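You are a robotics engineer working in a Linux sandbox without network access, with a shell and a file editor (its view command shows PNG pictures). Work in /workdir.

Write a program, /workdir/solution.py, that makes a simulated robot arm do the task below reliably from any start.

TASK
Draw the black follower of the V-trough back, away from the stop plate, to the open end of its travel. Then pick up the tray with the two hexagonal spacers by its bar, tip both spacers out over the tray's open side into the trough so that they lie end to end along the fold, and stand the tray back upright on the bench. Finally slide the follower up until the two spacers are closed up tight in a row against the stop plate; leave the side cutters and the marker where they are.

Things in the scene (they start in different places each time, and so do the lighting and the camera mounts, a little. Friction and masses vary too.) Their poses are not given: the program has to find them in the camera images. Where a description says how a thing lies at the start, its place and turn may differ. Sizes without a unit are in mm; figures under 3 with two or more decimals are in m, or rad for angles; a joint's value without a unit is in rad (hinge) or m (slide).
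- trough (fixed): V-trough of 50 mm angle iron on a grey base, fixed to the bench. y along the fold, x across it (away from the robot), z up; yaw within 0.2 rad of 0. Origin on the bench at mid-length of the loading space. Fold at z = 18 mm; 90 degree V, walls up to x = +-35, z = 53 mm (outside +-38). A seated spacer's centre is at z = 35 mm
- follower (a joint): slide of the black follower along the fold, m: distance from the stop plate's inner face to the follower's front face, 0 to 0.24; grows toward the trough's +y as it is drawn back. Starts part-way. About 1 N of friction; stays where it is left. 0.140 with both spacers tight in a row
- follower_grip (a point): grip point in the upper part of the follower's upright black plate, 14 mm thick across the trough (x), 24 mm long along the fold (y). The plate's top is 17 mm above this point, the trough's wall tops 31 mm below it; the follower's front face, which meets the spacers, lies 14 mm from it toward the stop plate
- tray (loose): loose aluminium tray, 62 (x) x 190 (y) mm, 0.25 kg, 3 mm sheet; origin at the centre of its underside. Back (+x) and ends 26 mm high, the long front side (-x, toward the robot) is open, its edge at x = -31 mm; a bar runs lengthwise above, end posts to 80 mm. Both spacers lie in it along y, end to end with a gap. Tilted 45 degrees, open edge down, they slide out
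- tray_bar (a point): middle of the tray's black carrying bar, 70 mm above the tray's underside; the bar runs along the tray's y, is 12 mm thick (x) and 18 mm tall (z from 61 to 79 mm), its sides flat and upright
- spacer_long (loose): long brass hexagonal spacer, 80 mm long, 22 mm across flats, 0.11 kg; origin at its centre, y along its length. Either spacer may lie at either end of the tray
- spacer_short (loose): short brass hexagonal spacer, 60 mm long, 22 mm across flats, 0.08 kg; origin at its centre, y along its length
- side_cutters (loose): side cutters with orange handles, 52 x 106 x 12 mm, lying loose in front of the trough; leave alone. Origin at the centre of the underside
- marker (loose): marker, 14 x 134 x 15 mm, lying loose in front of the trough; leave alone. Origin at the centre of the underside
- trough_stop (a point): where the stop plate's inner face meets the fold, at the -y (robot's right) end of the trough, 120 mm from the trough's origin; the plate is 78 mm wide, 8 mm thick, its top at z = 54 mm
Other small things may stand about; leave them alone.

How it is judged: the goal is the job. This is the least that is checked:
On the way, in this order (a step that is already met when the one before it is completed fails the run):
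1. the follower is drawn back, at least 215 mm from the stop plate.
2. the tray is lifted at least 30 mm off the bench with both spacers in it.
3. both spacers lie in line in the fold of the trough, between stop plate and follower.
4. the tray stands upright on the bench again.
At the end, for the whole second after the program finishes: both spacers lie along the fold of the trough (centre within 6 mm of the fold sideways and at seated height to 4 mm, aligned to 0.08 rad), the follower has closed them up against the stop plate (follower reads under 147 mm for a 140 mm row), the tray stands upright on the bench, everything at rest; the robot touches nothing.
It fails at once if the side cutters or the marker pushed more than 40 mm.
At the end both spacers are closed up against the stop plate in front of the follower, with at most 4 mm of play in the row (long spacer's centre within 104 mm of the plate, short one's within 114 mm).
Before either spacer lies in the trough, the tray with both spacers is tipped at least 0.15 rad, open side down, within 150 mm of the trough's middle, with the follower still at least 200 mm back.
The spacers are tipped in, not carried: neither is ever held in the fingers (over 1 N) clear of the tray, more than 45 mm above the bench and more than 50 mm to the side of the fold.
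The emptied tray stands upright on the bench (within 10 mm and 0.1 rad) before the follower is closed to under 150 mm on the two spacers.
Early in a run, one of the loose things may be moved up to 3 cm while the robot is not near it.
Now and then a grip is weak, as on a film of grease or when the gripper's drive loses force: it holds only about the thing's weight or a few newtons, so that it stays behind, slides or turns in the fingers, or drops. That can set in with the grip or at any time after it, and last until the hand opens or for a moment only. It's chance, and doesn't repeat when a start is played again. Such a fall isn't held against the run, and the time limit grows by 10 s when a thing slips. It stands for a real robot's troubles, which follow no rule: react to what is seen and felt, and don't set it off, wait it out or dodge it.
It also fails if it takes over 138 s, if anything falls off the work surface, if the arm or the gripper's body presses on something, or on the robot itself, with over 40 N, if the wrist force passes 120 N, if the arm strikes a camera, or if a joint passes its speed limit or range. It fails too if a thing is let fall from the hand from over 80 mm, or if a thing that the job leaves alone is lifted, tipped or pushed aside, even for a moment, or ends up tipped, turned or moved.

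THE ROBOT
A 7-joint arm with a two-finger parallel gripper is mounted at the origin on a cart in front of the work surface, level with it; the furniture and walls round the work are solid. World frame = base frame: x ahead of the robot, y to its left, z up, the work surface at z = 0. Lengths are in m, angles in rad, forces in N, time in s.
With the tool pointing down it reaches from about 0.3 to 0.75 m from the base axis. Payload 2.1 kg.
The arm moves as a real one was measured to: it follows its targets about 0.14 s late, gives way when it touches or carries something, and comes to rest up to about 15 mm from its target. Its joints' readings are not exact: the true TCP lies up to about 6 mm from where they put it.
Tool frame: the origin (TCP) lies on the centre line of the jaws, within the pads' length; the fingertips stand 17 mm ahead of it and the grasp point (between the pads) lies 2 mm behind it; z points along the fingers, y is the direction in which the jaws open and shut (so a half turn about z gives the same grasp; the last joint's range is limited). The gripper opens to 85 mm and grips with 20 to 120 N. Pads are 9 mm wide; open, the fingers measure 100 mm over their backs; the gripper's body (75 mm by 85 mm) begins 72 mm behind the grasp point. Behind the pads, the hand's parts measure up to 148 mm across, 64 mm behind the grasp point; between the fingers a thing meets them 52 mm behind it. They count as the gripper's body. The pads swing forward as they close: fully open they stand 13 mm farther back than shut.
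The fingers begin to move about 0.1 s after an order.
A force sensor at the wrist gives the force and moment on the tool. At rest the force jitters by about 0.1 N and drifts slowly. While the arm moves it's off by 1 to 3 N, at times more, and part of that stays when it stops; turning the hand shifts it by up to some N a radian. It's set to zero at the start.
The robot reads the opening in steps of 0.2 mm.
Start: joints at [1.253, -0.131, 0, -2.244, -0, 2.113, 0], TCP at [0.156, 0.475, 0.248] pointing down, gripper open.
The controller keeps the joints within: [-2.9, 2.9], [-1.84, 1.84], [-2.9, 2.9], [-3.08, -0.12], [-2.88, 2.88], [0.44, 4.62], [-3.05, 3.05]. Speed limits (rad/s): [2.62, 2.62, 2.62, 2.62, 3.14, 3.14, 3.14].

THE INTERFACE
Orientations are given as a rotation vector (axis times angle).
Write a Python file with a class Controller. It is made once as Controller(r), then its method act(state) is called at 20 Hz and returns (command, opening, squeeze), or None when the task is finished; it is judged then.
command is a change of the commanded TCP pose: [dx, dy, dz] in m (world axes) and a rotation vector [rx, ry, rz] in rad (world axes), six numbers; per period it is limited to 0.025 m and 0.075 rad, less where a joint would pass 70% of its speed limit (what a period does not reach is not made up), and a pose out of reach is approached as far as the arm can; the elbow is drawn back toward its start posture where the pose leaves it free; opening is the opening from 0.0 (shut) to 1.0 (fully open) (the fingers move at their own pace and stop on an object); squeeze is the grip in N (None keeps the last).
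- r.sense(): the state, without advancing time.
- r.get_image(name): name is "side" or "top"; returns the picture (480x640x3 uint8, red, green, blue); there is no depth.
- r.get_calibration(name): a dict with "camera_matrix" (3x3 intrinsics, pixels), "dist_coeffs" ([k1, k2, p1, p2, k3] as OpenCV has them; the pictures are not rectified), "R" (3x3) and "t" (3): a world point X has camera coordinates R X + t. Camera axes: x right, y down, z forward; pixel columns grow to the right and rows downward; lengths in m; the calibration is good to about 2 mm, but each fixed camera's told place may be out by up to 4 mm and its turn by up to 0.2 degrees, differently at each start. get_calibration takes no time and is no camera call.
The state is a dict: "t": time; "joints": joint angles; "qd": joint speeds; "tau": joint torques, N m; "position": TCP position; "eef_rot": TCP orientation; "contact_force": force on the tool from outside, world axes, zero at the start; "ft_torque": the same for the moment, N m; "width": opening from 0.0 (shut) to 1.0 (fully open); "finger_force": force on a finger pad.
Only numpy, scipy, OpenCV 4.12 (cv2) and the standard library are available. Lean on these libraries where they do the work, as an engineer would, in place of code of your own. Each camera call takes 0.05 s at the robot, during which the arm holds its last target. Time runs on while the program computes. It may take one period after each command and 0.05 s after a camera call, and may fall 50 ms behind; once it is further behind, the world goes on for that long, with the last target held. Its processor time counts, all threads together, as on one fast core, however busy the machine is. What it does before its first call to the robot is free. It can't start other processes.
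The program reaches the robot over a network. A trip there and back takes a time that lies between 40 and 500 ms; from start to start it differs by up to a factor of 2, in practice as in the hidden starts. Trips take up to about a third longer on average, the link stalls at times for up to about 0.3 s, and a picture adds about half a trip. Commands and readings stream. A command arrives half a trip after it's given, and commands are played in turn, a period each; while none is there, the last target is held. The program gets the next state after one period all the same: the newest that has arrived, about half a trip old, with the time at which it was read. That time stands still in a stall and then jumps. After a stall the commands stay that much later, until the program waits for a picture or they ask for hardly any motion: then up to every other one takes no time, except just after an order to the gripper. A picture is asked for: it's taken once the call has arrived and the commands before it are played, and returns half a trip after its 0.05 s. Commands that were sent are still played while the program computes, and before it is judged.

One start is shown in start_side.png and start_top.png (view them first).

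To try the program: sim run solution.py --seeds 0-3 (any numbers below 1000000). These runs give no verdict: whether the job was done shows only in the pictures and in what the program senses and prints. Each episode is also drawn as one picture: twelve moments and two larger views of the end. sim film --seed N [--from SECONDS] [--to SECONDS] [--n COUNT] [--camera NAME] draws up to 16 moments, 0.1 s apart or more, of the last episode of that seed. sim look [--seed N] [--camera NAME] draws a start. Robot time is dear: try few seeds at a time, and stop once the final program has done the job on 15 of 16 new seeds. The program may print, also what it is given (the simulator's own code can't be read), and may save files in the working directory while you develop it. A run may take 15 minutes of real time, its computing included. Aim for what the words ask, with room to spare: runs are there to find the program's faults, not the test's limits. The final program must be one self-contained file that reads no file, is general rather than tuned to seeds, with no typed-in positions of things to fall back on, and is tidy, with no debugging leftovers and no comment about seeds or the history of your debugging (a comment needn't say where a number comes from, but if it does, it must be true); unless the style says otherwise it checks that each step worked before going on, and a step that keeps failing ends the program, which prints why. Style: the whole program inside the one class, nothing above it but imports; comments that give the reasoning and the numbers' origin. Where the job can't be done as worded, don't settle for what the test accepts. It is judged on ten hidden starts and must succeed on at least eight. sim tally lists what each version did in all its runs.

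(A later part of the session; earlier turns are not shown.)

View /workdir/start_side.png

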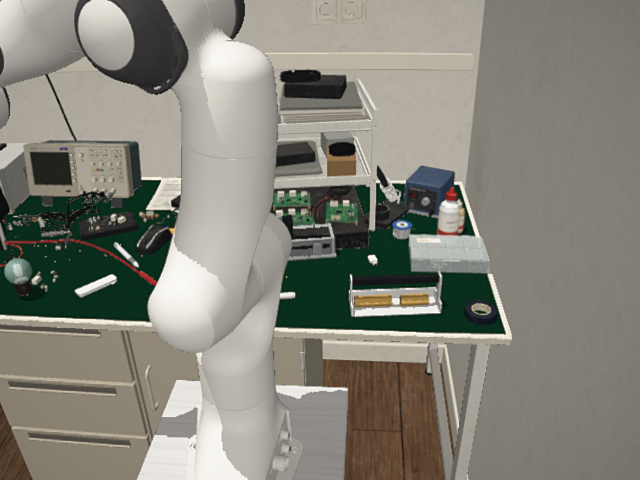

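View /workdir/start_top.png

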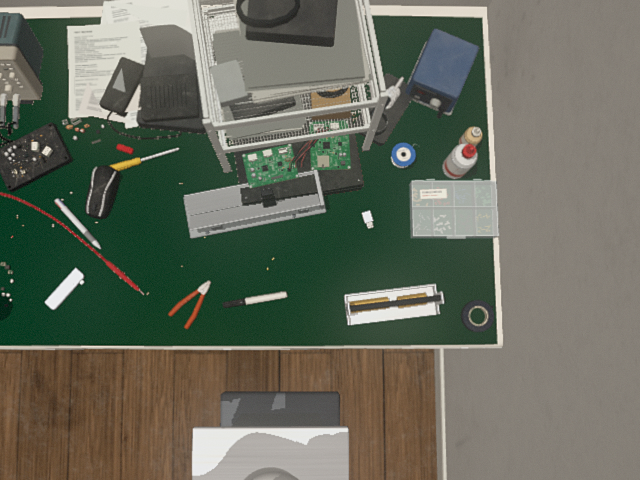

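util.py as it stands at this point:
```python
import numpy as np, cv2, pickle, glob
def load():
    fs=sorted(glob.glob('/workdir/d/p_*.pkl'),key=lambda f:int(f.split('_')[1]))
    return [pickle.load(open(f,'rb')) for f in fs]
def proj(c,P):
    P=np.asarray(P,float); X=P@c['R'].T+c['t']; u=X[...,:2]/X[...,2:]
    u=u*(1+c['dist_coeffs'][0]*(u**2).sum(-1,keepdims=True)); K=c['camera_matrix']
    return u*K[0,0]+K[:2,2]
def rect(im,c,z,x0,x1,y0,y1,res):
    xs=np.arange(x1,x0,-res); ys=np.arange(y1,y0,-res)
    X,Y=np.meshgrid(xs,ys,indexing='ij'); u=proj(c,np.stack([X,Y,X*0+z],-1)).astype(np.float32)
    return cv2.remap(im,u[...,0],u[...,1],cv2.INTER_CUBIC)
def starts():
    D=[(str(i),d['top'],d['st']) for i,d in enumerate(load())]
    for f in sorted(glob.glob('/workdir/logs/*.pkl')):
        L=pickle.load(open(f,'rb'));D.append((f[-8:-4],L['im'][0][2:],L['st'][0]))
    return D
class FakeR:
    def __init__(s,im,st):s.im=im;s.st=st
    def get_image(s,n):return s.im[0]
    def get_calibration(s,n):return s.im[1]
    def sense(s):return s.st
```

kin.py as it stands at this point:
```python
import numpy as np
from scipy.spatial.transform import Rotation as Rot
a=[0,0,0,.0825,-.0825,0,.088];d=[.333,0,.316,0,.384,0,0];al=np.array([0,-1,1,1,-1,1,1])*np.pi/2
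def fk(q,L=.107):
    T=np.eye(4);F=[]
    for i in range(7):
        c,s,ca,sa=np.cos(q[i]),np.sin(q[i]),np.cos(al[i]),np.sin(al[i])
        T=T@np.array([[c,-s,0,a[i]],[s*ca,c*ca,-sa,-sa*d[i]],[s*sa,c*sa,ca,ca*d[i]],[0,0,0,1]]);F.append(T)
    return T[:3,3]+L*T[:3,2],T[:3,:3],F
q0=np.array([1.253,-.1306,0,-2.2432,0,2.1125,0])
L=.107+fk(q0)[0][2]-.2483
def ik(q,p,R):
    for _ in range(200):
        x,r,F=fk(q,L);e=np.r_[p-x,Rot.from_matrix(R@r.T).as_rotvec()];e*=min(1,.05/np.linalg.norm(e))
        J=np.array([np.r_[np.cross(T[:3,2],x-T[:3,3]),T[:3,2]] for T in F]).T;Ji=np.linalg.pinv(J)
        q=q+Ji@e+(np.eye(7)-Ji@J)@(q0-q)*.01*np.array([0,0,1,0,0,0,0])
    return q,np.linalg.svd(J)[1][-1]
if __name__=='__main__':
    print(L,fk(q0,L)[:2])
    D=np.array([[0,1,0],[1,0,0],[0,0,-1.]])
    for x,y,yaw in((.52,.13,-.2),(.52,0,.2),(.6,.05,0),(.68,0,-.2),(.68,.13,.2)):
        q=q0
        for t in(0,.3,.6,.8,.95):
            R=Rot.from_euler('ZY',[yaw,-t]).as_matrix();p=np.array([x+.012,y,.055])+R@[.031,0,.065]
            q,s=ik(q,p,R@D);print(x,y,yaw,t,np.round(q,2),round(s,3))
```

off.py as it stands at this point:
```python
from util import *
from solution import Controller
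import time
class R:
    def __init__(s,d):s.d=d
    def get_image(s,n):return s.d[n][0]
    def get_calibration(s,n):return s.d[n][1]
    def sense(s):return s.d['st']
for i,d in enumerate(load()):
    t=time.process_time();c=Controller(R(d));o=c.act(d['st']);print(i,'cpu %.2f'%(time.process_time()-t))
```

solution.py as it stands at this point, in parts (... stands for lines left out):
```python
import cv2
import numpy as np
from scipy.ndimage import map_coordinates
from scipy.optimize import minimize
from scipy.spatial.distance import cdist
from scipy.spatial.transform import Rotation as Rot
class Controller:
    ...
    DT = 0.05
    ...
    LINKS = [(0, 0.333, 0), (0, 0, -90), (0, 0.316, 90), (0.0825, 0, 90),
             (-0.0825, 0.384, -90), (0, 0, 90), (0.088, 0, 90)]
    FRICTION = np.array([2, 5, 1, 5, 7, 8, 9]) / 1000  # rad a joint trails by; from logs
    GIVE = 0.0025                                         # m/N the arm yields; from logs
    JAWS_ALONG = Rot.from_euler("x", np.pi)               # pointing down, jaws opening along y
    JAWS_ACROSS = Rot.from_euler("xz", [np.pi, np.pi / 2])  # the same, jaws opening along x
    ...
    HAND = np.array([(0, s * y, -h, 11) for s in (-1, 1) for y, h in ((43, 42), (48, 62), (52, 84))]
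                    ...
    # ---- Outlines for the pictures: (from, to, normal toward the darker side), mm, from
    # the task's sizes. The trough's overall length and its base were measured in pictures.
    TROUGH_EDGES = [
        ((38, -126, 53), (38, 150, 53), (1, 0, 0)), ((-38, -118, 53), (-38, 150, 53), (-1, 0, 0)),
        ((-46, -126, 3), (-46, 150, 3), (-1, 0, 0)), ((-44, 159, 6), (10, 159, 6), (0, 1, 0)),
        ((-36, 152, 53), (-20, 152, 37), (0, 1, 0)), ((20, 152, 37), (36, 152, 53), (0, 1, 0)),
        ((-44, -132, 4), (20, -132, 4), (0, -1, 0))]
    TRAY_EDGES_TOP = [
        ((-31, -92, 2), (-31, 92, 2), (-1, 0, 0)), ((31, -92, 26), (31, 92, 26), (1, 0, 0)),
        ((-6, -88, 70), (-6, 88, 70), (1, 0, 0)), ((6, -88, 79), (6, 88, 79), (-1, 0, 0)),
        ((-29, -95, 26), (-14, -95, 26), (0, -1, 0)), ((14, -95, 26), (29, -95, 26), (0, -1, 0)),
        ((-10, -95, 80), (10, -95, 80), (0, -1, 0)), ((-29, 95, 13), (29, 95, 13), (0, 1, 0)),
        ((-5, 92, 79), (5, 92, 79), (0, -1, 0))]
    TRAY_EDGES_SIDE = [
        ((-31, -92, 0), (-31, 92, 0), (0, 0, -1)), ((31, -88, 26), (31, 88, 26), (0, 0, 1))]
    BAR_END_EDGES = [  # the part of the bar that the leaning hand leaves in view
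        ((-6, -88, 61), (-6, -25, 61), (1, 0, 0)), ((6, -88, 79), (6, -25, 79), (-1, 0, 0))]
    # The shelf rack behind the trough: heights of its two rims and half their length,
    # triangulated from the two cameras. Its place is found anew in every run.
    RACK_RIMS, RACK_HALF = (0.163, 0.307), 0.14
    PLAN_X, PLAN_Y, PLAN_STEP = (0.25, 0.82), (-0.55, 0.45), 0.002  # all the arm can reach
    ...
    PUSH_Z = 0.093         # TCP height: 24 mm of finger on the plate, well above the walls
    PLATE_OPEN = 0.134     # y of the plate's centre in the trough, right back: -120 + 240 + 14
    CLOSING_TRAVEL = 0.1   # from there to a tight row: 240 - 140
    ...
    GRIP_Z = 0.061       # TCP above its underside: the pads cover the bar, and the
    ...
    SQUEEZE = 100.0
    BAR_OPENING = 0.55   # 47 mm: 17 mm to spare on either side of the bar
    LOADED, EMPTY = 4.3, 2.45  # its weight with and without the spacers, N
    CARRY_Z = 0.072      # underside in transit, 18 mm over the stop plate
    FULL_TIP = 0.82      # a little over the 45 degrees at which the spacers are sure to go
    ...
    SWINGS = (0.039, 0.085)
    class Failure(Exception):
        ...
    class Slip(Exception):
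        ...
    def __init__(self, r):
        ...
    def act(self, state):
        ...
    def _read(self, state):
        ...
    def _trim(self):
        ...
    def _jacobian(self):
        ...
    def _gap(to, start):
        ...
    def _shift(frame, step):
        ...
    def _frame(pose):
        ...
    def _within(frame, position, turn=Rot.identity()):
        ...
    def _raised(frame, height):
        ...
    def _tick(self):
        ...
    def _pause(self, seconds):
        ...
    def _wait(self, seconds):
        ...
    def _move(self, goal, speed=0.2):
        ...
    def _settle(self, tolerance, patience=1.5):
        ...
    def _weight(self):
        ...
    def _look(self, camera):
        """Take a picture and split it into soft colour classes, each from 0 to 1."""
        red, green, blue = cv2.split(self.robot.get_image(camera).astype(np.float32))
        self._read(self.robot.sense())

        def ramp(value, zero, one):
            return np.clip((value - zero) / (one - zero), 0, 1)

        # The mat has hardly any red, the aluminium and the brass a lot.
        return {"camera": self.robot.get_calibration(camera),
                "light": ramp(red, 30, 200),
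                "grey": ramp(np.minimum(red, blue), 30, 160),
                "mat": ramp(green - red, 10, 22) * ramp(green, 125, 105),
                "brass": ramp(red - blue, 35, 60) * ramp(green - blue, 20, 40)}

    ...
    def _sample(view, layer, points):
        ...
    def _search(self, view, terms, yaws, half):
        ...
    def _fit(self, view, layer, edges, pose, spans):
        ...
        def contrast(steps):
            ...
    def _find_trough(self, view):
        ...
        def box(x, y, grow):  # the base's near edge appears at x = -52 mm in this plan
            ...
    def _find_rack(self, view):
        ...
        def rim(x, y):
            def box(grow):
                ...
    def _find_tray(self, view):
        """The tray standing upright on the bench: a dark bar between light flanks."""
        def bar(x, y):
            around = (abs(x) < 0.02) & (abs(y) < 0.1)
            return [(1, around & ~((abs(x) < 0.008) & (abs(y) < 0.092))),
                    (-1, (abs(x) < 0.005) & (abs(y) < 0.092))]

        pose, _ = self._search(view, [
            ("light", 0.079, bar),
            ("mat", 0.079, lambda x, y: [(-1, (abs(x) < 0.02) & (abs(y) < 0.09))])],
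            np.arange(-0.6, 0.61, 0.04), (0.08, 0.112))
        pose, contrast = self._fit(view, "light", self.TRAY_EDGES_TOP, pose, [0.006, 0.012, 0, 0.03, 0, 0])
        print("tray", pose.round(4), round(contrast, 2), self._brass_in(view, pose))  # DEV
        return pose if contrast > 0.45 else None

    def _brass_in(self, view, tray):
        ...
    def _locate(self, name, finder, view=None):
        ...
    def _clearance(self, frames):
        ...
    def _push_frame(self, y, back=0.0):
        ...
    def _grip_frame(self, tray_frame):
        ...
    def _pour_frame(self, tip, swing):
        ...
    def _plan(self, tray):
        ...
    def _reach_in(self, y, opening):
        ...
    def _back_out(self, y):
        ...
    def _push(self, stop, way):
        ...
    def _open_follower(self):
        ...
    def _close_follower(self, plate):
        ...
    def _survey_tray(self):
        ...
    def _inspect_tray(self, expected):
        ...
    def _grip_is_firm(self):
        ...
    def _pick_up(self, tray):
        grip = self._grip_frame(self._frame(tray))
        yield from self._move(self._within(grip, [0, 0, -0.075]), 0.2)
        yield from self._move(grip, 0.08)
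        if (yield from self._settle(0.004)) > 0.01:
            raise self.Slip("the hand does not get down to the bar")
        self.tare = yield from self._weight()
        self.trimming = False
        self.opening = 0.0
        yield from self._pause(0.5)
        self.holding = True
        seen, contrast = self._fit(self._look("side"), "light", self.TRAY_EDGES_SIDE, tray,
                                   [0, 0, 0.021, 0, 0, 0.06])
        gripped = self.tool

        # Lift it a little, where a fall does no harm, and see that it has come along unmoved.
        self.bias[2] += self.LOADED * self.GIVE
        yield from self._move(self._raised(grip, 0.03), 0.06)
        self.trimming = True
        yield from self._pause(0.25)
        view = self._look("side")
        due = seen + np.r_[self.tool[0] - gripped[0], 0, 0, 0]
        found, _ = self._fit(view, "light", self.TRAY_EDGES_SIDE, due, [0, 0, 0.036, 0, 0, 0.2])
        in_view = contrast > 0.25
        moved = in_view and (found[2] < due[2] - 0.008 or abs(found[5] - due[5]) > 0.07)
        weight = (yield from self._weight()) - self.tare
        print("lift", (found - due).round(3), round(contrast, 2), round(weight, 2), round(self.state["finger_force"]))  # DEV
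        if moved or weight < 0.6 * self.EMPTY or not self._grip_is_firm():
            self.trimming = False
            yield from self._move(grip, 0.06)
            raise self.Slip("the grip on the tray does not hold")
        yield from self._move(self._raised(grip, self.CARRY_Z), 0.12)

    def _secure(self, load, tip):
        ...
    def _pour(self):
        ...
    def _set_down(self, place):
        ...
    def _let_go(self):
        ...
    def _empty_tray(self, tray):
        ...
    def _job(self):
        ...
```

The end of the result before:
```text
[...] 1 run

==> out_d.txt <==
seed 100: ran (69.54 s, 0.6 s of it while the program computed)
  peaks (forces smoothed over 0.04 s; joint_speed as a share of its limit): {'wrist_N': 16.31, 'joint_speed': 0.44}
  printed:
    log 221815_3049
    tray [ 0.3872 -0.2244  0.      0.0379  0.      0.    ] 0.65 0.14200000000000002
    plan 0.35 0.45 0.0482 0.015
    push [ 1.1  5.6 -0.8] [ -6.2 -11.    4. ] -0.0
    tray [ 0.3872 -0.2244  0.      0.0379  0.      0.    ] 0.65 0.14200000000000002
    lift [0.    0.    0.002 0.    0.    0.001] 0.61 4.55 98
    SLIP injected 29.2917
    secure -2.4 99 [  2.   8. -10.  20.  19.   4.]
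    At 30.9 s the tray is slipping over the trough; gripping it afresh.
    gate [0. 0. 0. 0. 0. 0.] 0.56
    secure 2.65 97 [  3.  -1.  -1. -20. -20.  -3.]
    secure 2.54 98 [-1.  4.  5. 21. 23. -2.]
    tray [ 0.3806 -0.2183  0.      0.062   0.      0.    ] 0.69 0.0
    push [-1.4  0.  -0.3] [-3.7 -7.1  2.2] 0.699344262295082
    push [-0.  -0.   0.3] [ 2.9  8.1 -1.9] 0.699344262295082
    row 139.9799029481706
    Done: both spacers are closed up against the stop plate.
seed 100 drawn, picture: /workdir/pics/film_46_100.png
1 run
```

```bash
cd /workdir; python3 plot.py 221814_3043 26 50; sim film --seed 102 --from 27 --to 43 --n 16 --camera top
```

View /tmp/p.png

```bash
cd /workdir; cp $(ls -t pics/part* | head -1) /tmp/a.png
```

View /tmp/a.png

```text
picture: /workdir/pics/part_1_102.png
```

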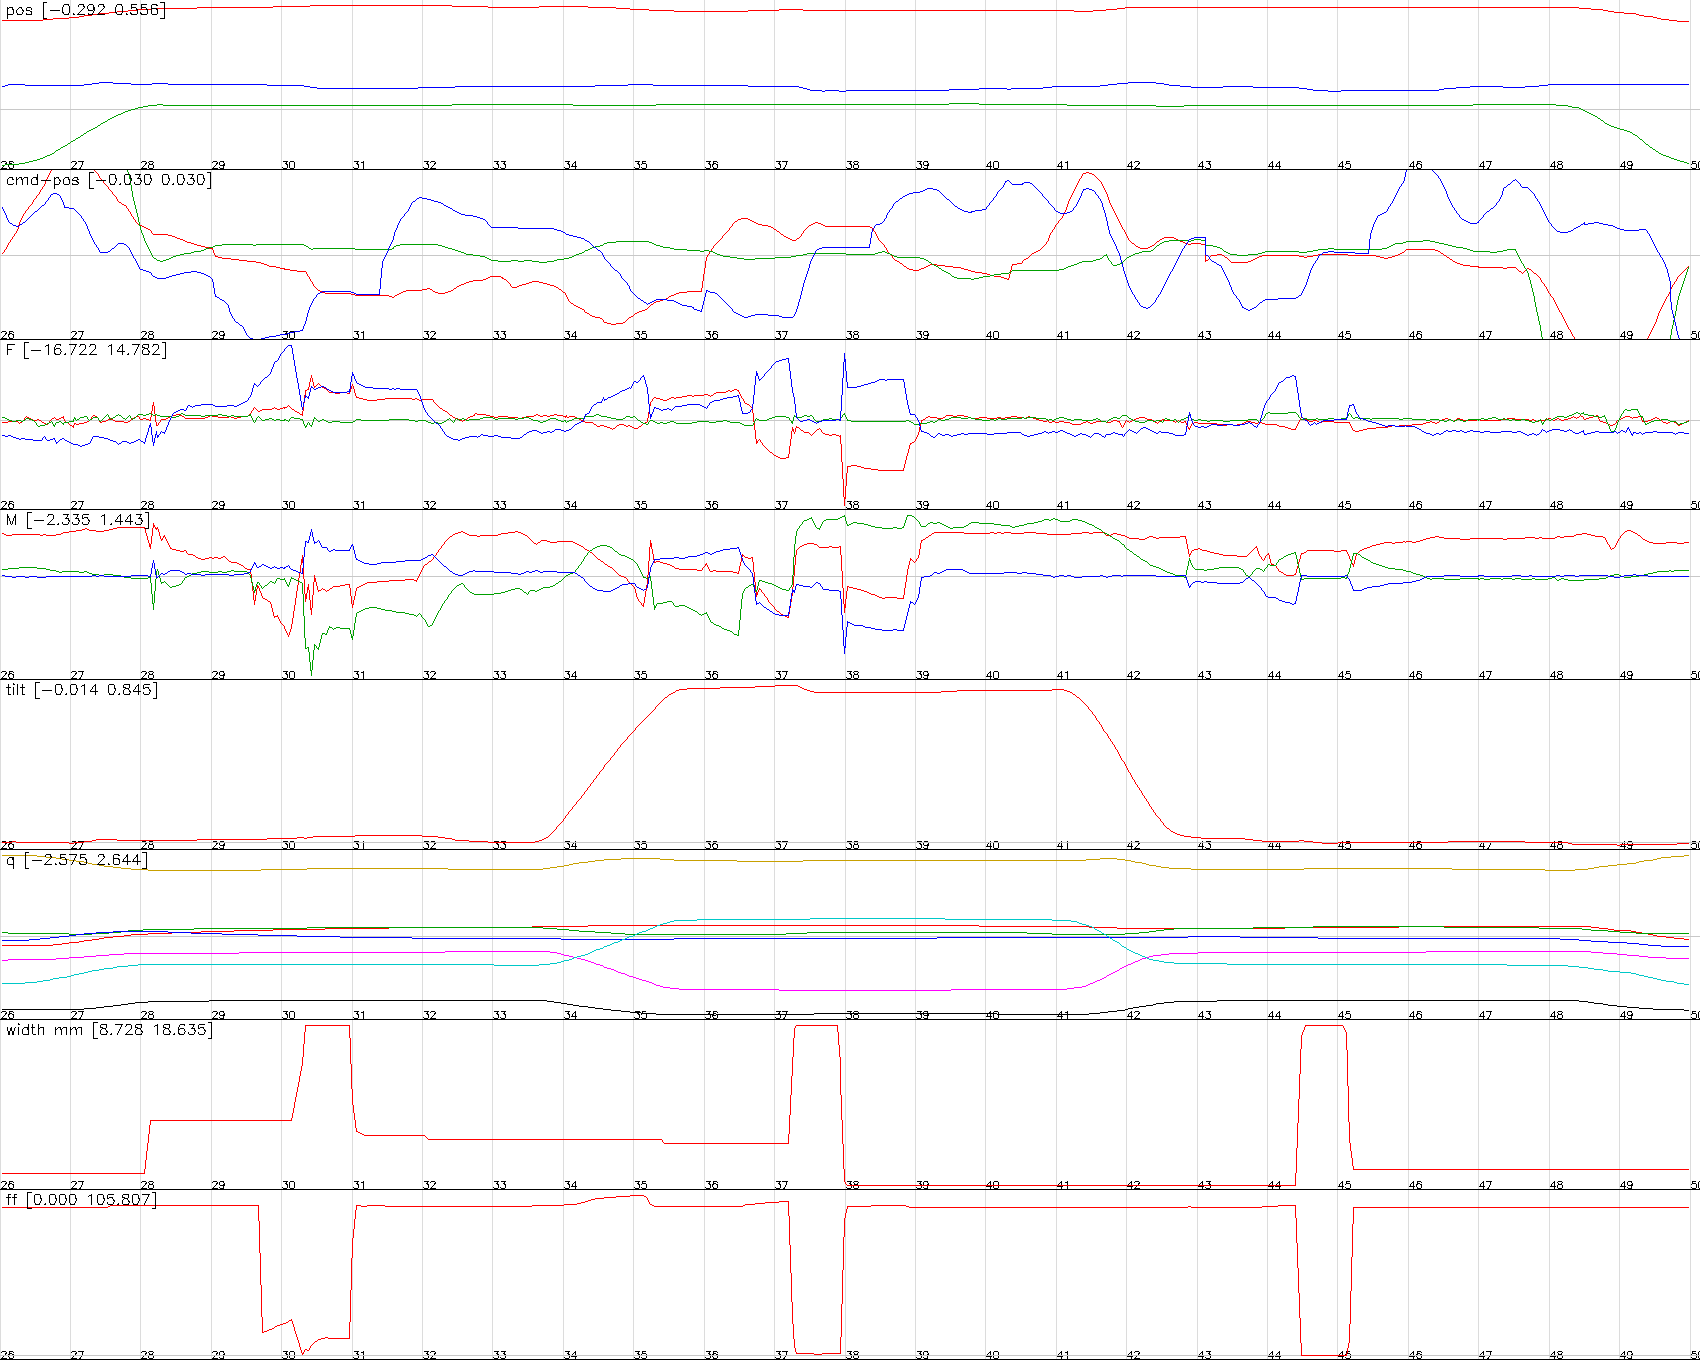

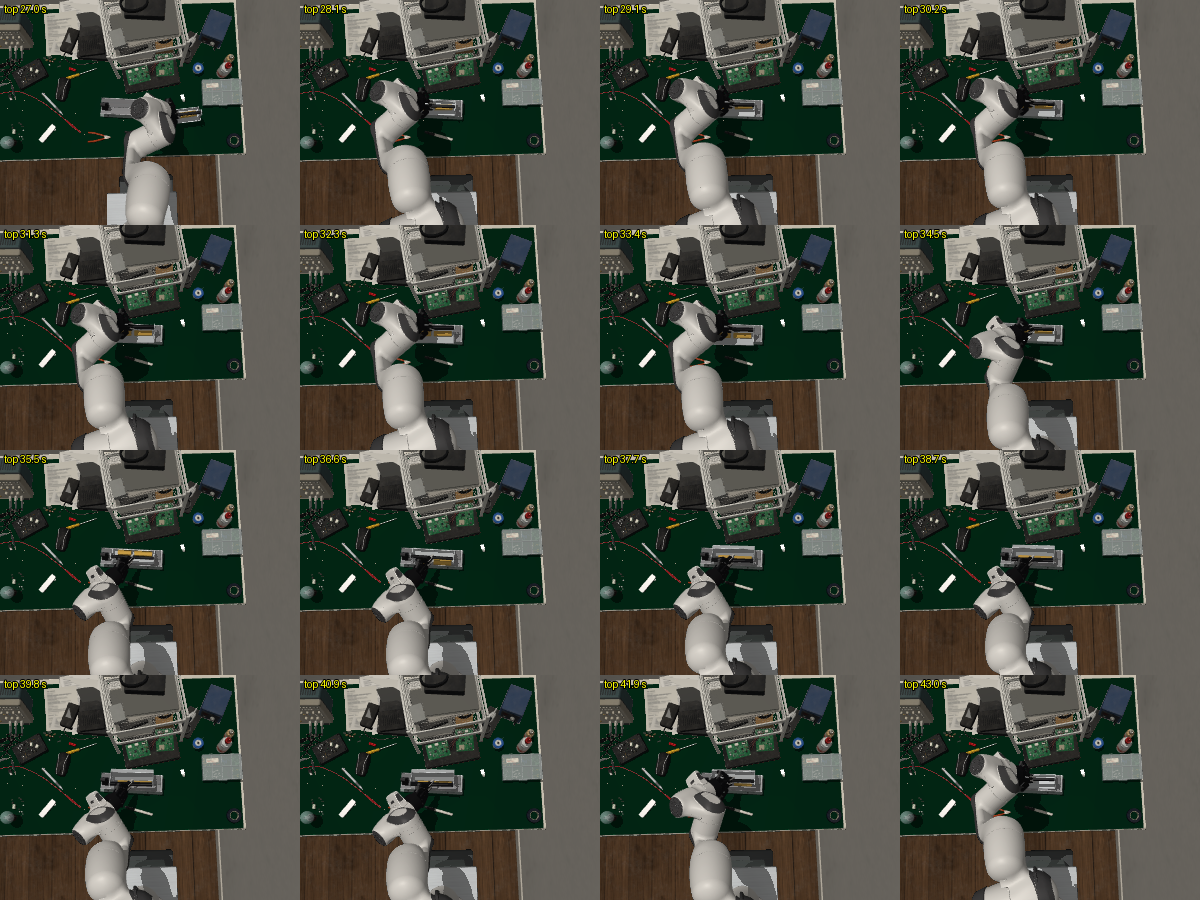

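```bash
cd /workdir; python3 - <<'E' | paste - - - | tr -s ' ' | cut -c1-200
from solution import *
from util import *
d=load()[2];ref,cal=d['top'];orb=cv2.SIFT_create();m=np.zeros((480,640),np.uint8);m[20:,:]=255;m[:190,190:400]=0
k0,f0=orb.detectAndCompute(ref,m)
for f in sorted(glob.glob('d/top_*.png')):
    im=cv2.imread(f)[...,::-1].copy();k,ff=orb.detectAndCompute(im,None);M=cv2.BFMatcher(crossCheck=True).match(ff,f0)
    H,_=cv2.findHomography(np.float32([k[a.queryIdx].pt for a in M]),np.float32([k0[a.trainIdx].pt for a in M]),cv2.RANSAC,1.5)
    c=Controller(FakeR((cv2.warpPerspective(im,H,(640,480)),cal),d['st']));w=c._look('top');print(f[6:-4],end=' ');c._find_trough(w);c._find_rack(w);c._find_tray(w)
E
python3 - <<'E'
import pickle,glob,cv2,numpy as np
lo=np.full(7,9.);hi=-lo
for f in sorted(glob.glob('/workdir/logs/*.pkl'))[2:]:
    L=pickle.load(open(f,'rb'));Q=np.array([s['joints'] for s in L['st']]);lo=np.minimum(lo,Q.min(0));hi=np.maximum(hi,Q.max(0))
print(lo.round(2),hi.round(2))
from kin import *
D=Rot.from_matrix([[0,1,0],[1,0,0],[0,0,-1.]])
for p in((.38,-.36),(.49,-.36),(.37,-.19)):
  for yaw in(-.5,.5):
    for lean in(.45,.65):
      print(p,yaw,lean,ik(np.array([-.3,0,0,-2.3,-.5,2.3,-1.5]),np.r_[p,.06],(Rot.from_euler('ZX',[yaw,-lean])*D).as_matrix())[0].round(2))
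E
```

```text
0 trough [ 0.6494 0.0785 0. -0.1939 0. 0. ] 0.57	rack [ 0.71 -0.056 0. 0.15 0. 0. ] 0.7	tray [ 0.4673 -0.2927 0. -0.0084 0. 0. ] 0.66 0.14200000000000002
1 trough [0.6104 0.138 0. 0.179 0. 0. ] 0.64	rack [ 0.71 -0.056 0. 0.15 0. 0. ] 0.74	tray [ 0.3968 -0.2407 0. 0.0623 0. 0. ] 0.65 0.146
10 trough [ 0.5884 -0.022 0. -0.1399 0. 0. ] 0.62	rack [ 0.71 -0.054 0. 0.15 0. 0. ] 0.69	tray [ 0.3992 -0.2212 0. 0.0213 0. 0. ] 0.65 0.146
11 trough [ 0.5446 0.095 0. -0.1882 0. 0. ] 0.59	rack [ 0.714 -0.056 0. 0.15 0. 0. ] 0.72	tray [ 0.4571 -0.3482 0. 0.2354 0. 0. ] 0.65 0.14400000000000002
2 trough [ 0.5747 0.0315 0. -0.1638 0. 0. ] 0.69	rack [ 0.712 -0.054 0. 0.15 0. 0. ] 0.84	tray [ 0.4777 -0.2548 0. -0.0272 0. 0. ] 0.7 0.14200000000000002
20 trough [0.5467 0.0708 0. 0.0103 0. 0. ] 0.61	rack [ 0.704 -0.038 0. 0.15 0. 0. ] 0.65	tray [ 0.449 -0.2803 0. 0.2431 0. 0. ] 0.54 0.14400000000000002
21 trough [ 0.6146 0.042 0. -0.165 0. 0. ] 0.58	rack [ 0.71 -0.054 0. 0.15 0. 0. ] 0.79	tray [ 0.429 -0.2552 0. 0.285 0. 0. ] 0.66 0.14200000000000002
22 trough [0.6123 0.0448 0. 0.061 0. 0. ] 0.63	rack [ 0.708 -0.054 0. 0.15 0. 0. ] 0.72	tray [ 0.4816 -0.2545 0. -0.3129 0. 0. ] 0.69 0.14400000000000002
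23 trough [ 0.6272 0.0159 0. -0.1555 0. 0. ] 0.55	rack [ 0.712 -0.056 0. 0.15 0. 0. ] 0.68	tray [ 0.4618 -0.2661 0. 0.166 0. 0. ] 0.67 0.146
24 trough [0.5669 0.0668 0. 0.0013 0. 0. ] 0.63	rack [ 0.71 -0.054 0. 0.15 0. 0. ] 0.82	tray [ 0.4587 -0.2761 0. 0.1979 0. 0. ] 0.57 0.14200000000000002
25 trough [ 0.5865 -0.0498 0. -0.053 0. 0. ] 0.54	rack [ 0.712 -0.058 0. 0.15 0. 0. ] 0.71	tray [ 0.459 -0.2265 0. -0.1145 0. 0. ] 0.6 0.14200000000000002
26 trough [ 0.57 -0.0239 0. 0.0853 0. 0. ] 0.58	rack [ 0.712 -0.052 0. 0.15 0. 0. ] 0.75	tray [ 0.411 -0.2532 0. 0.0096 0. 0. ] 0.6 0.14
27 trough [ 0.6478 -0.0026 0. -0.0699 0. 0. ] 0.61	rack [ 0.712 -0.056 0. 0.15 0. 0. ] 0.8	tray [ 0.4403 -0.2606 0. -0.1577 0. 0. ] 0.63 0.14200000000000002
28 trough [ 0.5758 0.1253 0. -0.1884 0. 0. ] 0.65	rack [ 0.714 -0.054 0. 0.15 0. 0. ] 0.75	tray [ 0.3886 -0.2719 0. -0.1375 0. 0. ] 0.65 0.14400000000000002
29 trough [ 0.5834 0.1034 0. -0.0929 0. 0. ] 0.64	rack [ 0.71 -0.054 0. 0.15 0. 0. ] 0.74	tray [ 0.4319 -0.2554 0. -0.322 0. 0. ] 0.69 0.14200000000000002
3 trough [ 0.5929 -0.0011 0. 0.0331 0. 0. ] 0.66	rack [ 0.71 -0.054 0. 0.15 0. 0. ] 0.73	tray [ 0.4602 -0.2198 0. 0.1857 0. 0. ] 0.57 0.14400000000000002
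30 trough [0.6241 0.0893 0. 0.0363 0. 0. ] 0.61	rack [ 0.714 -0.056 0. 0.15 0. 0. ] 0.74	tray [ 0.4212 -0.231 0. -0.0685 0. 0. ] 0.64 0.138
31 trough [ 0.6266 0.0192 0. -0.0119 0. 0. ] 0.56	rack [ 0.714 -0.056 0. 0.15 0. 0. ] 0.83	tray [ 0.4412 -0.2809 0. 0.3869 0. 0. ] 0.55 0.14200000000000002
32 trough [ 0.618 0.0796 0. -0.0718 0. 0. ] 0.64	rack [ 0.71 -0.054 0. 0.15 0. 0. ] 0.76	tray [ 0.4587 -0.2715 0. 0.2021 0. 0. ] 0.66 0.14400000000000002
33 trough [ 0.6252 0.0555 0. -0.0992 0. 0. ] 0.62	rack [ 0.71 -0.054 0. 0.15 0. 0. ] 0.76	tray [ 0.4643 -0.2335 0. -0.0437 0. 0. ] 0.67 0.14
34 trough [0.5479 0.0685 0. 0.0607 0. 0. ] 0.67	rack [ 0.71 -0.056 0. 0.15 0. 0. ] 0.7	tray [ 0.4448 -0.2399 0. 0.0171 0. 0. ] 0.58 0.14200000000000002
35 trough [0.542 0.0649 0. 0.1792 0. 0. ] 0.59	rack [ 0.71 -0.054 0. 0.15 0. 0. ] 0.73	tray [ 0.3806 -0.2503 0. 0.1559 0. 0. ] 0.58 0.14
36 trough [ 0.5266 0.0841 0. -0.0379 0. 0. ] 0.59	rack [ 0.714 -0.054 0. 0.15 0. 0. ] 0.71	tray [ 0.4828 -0.2911 0. -0.1353 0. 0. ] 0.56 0.14
37 trough [0.6112 0.0035 0. 0.0815 0. 0. ] 0.62	rack [ 0.71 -0.056 0. 0.15 0. 0. ] 0.77	tray [ 0.4233 -0.2382 0. -0.1424 0. 0. ] 0.69 0.14400000000000002
38 trough [0.6332 0.0226 0. 0.0529 0. 0. ] 0.58	rack [ 0.714 -0.054 0. 0.15 0. 0. ] 0.73	tray [ 0.3757 -0.2462 0. 0.0004 0. 0. ] 0.65 0.14200000000000002
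39 trough [ 0.645 0.0716 0. -0.0781 0. 0. ] 0.51	rack [ 0.712 -0.054 0. 0.15 0. 0. ] 0.72	tray [ 0.4536 -0.268 0. 0.258 0. 0. ] 0.67 0.14400000000000002
4 trough [ 0.6487 0.0115 0. -0.1676 0. 0. ] 0.56	rack [ 0.71 -0.054 0. 0.15 0. 0. ] 0.77	tray [ 0.4361 -0.2918 0. 0.2061 0. 0. ] 0.65 0.14400000000000002
40 trough [ 0.5761 0.0372 0. -0.1761 0. 0. ] 0.67	rack [ 0.714 -0.052 0. 0.15 0. 0. ] 0.71	tray [ 0.4665 -0.3008 0. -0.0089 0. 0. ] 0.61 0.14400000000000002
41 trough [0.6245 0.0545 0. 0.1312 0. 0. ] 0.59	rack [ 0.712 -0.054 0. 0.15 0. 0. ] 0.69	tray [ 0.4738 -0.2157 0. -0.0472 0. 0. ] 0.61 0.14
42 trough [0.6008 0.0832 0. 0.0773 0. 0. ] 0.57	rack [ 0.714 -0.052 0. 0.15 0. 0. ] 0.68	tray [ 0.4656 -0.282 0. -0.2459 0. 0. ] 0.55 0.14
43 trough [0.6069 0.0491 0. 0.1373 0. 0. ] 0.58	rack [ 0.708 -0.056 0. 0.15 0. 0. ] 0.69	tray [ 0.3804 -0.2504 0. -0.1703 0. 0. ] 0.6 0.14400000000000002
44 trough [ 0.5538 -0.0114 0. 0.1891 0. 0. ] 0.58	rack [ 0.71 -0.056 0. 0.15 0. 0. ] 0.72	tray [ 0.4196 -0.2668 0. 0.1091 0. 0. ] 0.63 0.146
45 trough [0.6023 0.1055 0. 0.1232 0. 0. ] 0.52	rack [ 0.712 -0.054 0. 0.15 0. 0. ] 0.76	tray [ 0.4193 -0.2312 0. -0.0073 0. 0. ] 0.66 0.14400000000000002
46 trough [ 0.5861 -0.0318 0. 0.0486 0. 0. ] 0.61	rack [ 0.714 -0.056 0. 0.15 0. 0. ] 0.69	tray [ 0.4281 -0.2435 0. -0.031 0. 0. ] 0.68 0.14400000000000002
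47 trough [ 0.623 0.0396 0. -0.1601 0. 0. ] 0.65	rack [ 0.714 -0.054 0. 0.15 0. 0. ] 0.7	tray [ 0.4313 -0.2767 0. 0.0983 0. 0. ] 0.69 0.14400000000000002
48 trough [0.5717 0.0021 0. 0.0788 0. 0. ] 0.59	rack [ 0.71 -0.056 0. 0.15 0. 0. ] 0.78	tray [ 0.4746 -0.2984 0. 0.059 0. 0. ] 0.65 0.14400000000000002
49 trough [0.5951 0.0698 0. 0.0496 0. 0. ] 0.59	rack [ 0.714 -0.058 0. 0.15 0. 0. ] 0.71	tray [ 0.4558 -0.2577 0. 0.1161 0. 0. ] 0.58 0.14
5 trough [ 0.5885 0.111 0. -0.0873 0. 0. ] 0.67	rack [ 0.712 -0.054 0. 0.15 0. 0. ] 0.76	tray [ 0.4332 -0.247 0. -0.2689 0. 0. ] 0.66 0.14
50 trough [0.6104 0.13 0. 0.1892 0. 0. ] 0.65	rack [ 0.708 -0.054 0. 0.15 0. 0. ] 0.72	tray [ 0.4642 -0.3338 0. -0.0987 0. 0. ] 0.65 0.14200000000000002
51 trough [ 0.6588 -0.0257 0. -0.1134 0. 0. ] 0.47	rack [ 0.712 -0.054 0. 0.15 0. 0. ] 0.72	tray [ 0.4127 -0.252 0. -0.0298 0. 0. ] 0.65 0.14400000000000002
52 trough [ 0.5917 0.0147 0. -0.197 0. 0. ] 0.6	rack [ 0.71 -0.054 0. 0.15 0. 0. ] 0.67	tray [ 0.4519 -0.2621 0. -0.1195 0. 0. ] 0.69 0.146
53 trough [0.6031 0.1269 0. 0.1728 0. 0. ] 0.64	rack [ 0.71 -0.034 0. 0.15 0. 0. ] 0.73	tray [ 0.4398 -0.1984 0. 0.3933 0. 0. ] 0.7 0.14400000000000002
54 trough [ 0.5368 -0.001 0. 0.0314 0. 0. ] 0.65	rack [ 0.712 -0.056 0. 0.15 0. 0. ] 0.76	tray [ 0.4604 -0.3062 0. 0.1241 0. 0. ] 0.57 0.14
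55 trough [ 0.6227 0.0528 0. -0.1091 0. 0. ] 0.58	rack [ 0.716 -0.058 0. 0.15 0. 0. ] 0.77	tray [ 0.4359 -0.2236 0. -0.2462 0. 0. ] 0.67 0.14200000000000002
6 trough [ 0.5924 0.0379 0. -0.0506 0. 0. ] 0.58	rack [ 0.712 -0.054 0. 0.15 0. 0. ] 0.73	tray [ 0.4299 -0.2751 0. 0.1453 0. 0. ] 0.63 0.14200000000000002
7 trough [ 0.5739 0.1282 0. -0.1099 0. 0. ] 0.72	rack [ 0.71 -0.056 0. 0.15 0. 0. ] 0.78	tray [ 0.4023 -0.27 0. 0.1092 0. 0. ] 0.65 0.14400000000000002
8 trough [0.6434 0.1181 0. 0.1139 0. 0. ] 0.67	rack [ 0.714 -0.056 0. 0.15 0. 0. ] 0.71	tray [ 0.4678 -0.2369 0. -0.2283 0. 0. ] 0.73 0.14400000000000002
9 trough [ 0.668 -0.0156 0. 0.1083 0. 0. ] 0.43	rack [ 0.714 -0.054 0. 0.15 0. 0. ] 0.76	tray [ 0.4771 -0.2555 0. -0.2195 0. 0. ] 0.7 0.14200000000000002
[-0.42 -0.55 -0.63 -2.85 -2.08  1.85 -1.62] [ 1.25  0.58  0.25 -1.6   0.63  3.06  0.91]
(0.38, -0.36) -0.5 0.45 [-0.09  0.3  -0.53 -2.35 -0.58  2.58 -1.17]
(0.38, -0.36) -0.5 0.65 [ 0.01  0.36 -0.55 -2.31 -0.8   2.46 -0.91]
(0.38, -0.36) 0.5 0.45 [-0.24  0.25 -0.65 -2.52 -1.25  3.19 -1.64]
(0.38, -0.36) 0.5 0.65 [-0.32  0.24 -0.46 -2.41 -2.37  3.   -0.46]
(0.49, -0.36) -0.5 0.45 [-0.13  0.51 -0.39 -2.   -0.41  2.42 -1.23]
(0.49, -0.36) -0.5 0.65 [-0.02  0.57 -0.43 -1.96 -0.59  2.32 -1.03]
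(0.49, -0.36) 0.5 0.45 [-0.37  0.37 -0.31 -2.31 -0.81  3.03 -1.91]
(0.49, -0.36) 0.5 0.65 [-0.11  0.43 -0.58 -2.2  -1.81  3.08 -0.85]
(0.37, -0.19) -0.5 0.45 [ 0.19  0.09 -0.48 -2.57 -0.65  2.45 -0.81]
(0.37, -0.19) -0.5 0.65 [ 0.25  0.19 -0.43 -2.5  -0.74  2.28 -0.64]
(0.37, -0.19) 0.5 0.45 [ 0.06 -0.03 -0.59 -2.77 -1.54  2.9  -1.12]
(0.37, -0.19) 0.5 0.65 [ 0.12 -0.04 -0.53 -2.79 -1.92  2.71 -0.64]
```

```bash
cd /workdir; cp solution.py old.py; python3 - <<'E'
s=open('solution.py').read()
def rep(a,b,new):
    global s
    i=s.index(a);j=s.index(b,i);s=s[:i]+new+s[j:]
def sub(a,b):
    global s
    assert a in s,a
    s=s.replace(a,b)
rep("    TRAY_EDGES_TOP","    TRAY_EDGES_SIDE",'''    TRAY_OUTLINE = [  # as the top camera sees it, from the tray's +y side
        ((-31, -92, 2), (-31, 92, 2), (-1, 0, 0)), ((31, -92, 26), (31, 92, 26), (1, 0, 0)),
        ((-29, -95, 26), (-14, -95, 26), (0, -1, 0)), ((14, -95, 26), (29, -95, 26), (0, -1, 0)),
        ((-10, -95, 80), (10, -95, 80), (0, -1, 0)), ((-29, 95, 4), (29, 95, 4), (0, 1, 0))]
    BAR_EDGES = [((-6, -88, 70), (-6, 88, 70), (1, 0, 0)), ((6, -88, 79), (6, 88, 79), (-1, 0, 0))]
''')
sub('''        # The mat has hardly any red, the aluminium and the brass a lot.
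''','''        # The green mat has hardly any red, the aluminium and the brass a lot.
        mat = ramp(green - red, 10, 22) * ramp(green, 125, 105)
''')
sub('''"mat": ramp(green - red, 10, 22) * ramp(green, 125, 105),''','''"mat": mat,
                "thing": 1 - mat,''')
sub('''        pose, contrast = self._fit(view, "light", self.TRAY_EDGES_TOP, pose, [0.006, 0.012, 0, 0.03, 0, 0])
''','''        # Posts and shadows make false ends in the brightness, so fit the outline against the
        # mat. The brightness then confirms that floor and bar lie as in an upright tray.
        pose, _ = self._fit(view, "thing", self.TRAY_OUTLINE, pose, [0.009, 0.015, 0, 0.03, 0, 0])
        pose, contrast = self._fit(view, "light", self.TRAY_OUTLINE[:2] + self.BAR_EDGES, pose,
                                   [0.003, 0, 0, 0.015, 0, 0])
''')
open('solution.py','w').write(s)
E
python3 - <<'E' | grep -v "^tray"
import solution,old
from util import *
np.set_printoptions(suppress=True)
def find(M,im,st):
    c=M.Controller(FakeR(im,st));p=c._find_tray(c._look('top'));return np.full(2,np.nan) if p is None else p[:2]
for f in sorted(glob.glob('logs/*.pkl'))[2:19]:
    L=pickle.load(open(f,'rb'));S=L['st'];k=[i for i,s in enumerate(S) if s['finger_force']>40]
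    if not k:continue
    d=(S[k[-1]]['position']-S[k[0]-2]['position'])[:2];T=[x for x in L['im'] if x[1]=='top']
    print(f,*[((find(M,T[-1][2:],S[0])-find(M,T[1][2:],S[0])-d)*1e3).round(1) for M in(old,solution)])
print([tuple(((find(solution,im,st)-find(old,im,st))*1e3).round().astype(int).tolist()) for n,im,st in starts()[:34]])
E
python3 off.py | grep ^tray | awk '{print $(NF-1)}' | xargs
```

```text
logs/220399_2364.pkl [-5.2  0.2] [-5.2  0.5]
logs/220400_2363.pkl [-5.9 -1.1] [-5.8 -1.7]
logs/220400_2365.pkl [0.1 1.4] [0.1 1.6]
logs/220400_2367.pkl [1.9 7.5] [0.5 0.5]
logs/220817_2551.pkl [-4.3 -0.1] [-4.3 -0.1]
logs/220817_2553.pkl [0.1 0.9] [0.1 0.7]
logs/220817_2555.pkl [3.9 1.1] [3.8 1.2]
logs/220913_2584.pkl [-6.4 -0.1] [-6.4  0.3]
logs/220992_2592.pkl [ 1.9 -7.1] [1.1 0.5]
logs/221002_2600.pkl [-5.2  0.5] [-5.2  0.7]
logs/221013_2608.pkl [-0.6  0.2] [-0.7 -0.1]
logs/221370_2772.pkl [ 4.8 -4.4] [3.8 1.2]
logs/221370_2775.pkl [-0.9  0.2] [-0.8 -0. ]
logs/221370_2779.pkl [0.6 1.2] [0.7 1.2]
logs/221370_2784.pkl [ 1.9 -7.7] [0.5 0.4]
logs/221525_2884.pkl [-3.3 18.8] [-3.2 19.2]
[(0, -1), (0, 0), (0, 0), (0, 0), (0, 0), (0, 1), (0, 0), (0, 0), (0, 0), (0, -1), (0, 0), (0, 0), (0, 0), (0, 0), (0, 1), (0, 0), (0, 1), (0, 0), (0, 0), (0, 0), (0, 0), (0, 0), (0, 0), (0, 0), (0, -1), (0, 0), (0, 0), (0, 1), (0, 0), (1, -8), (0, 1), (1, -8), (0, 0), (0, 0)]
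0.71 0.7 0.7 0.74 0.7 0.67 0.7 0.74 0.71 0.68 0.74 0.7 0.74 0.64 0.68 0.65 0.69 0.69 0.74 0.71
```

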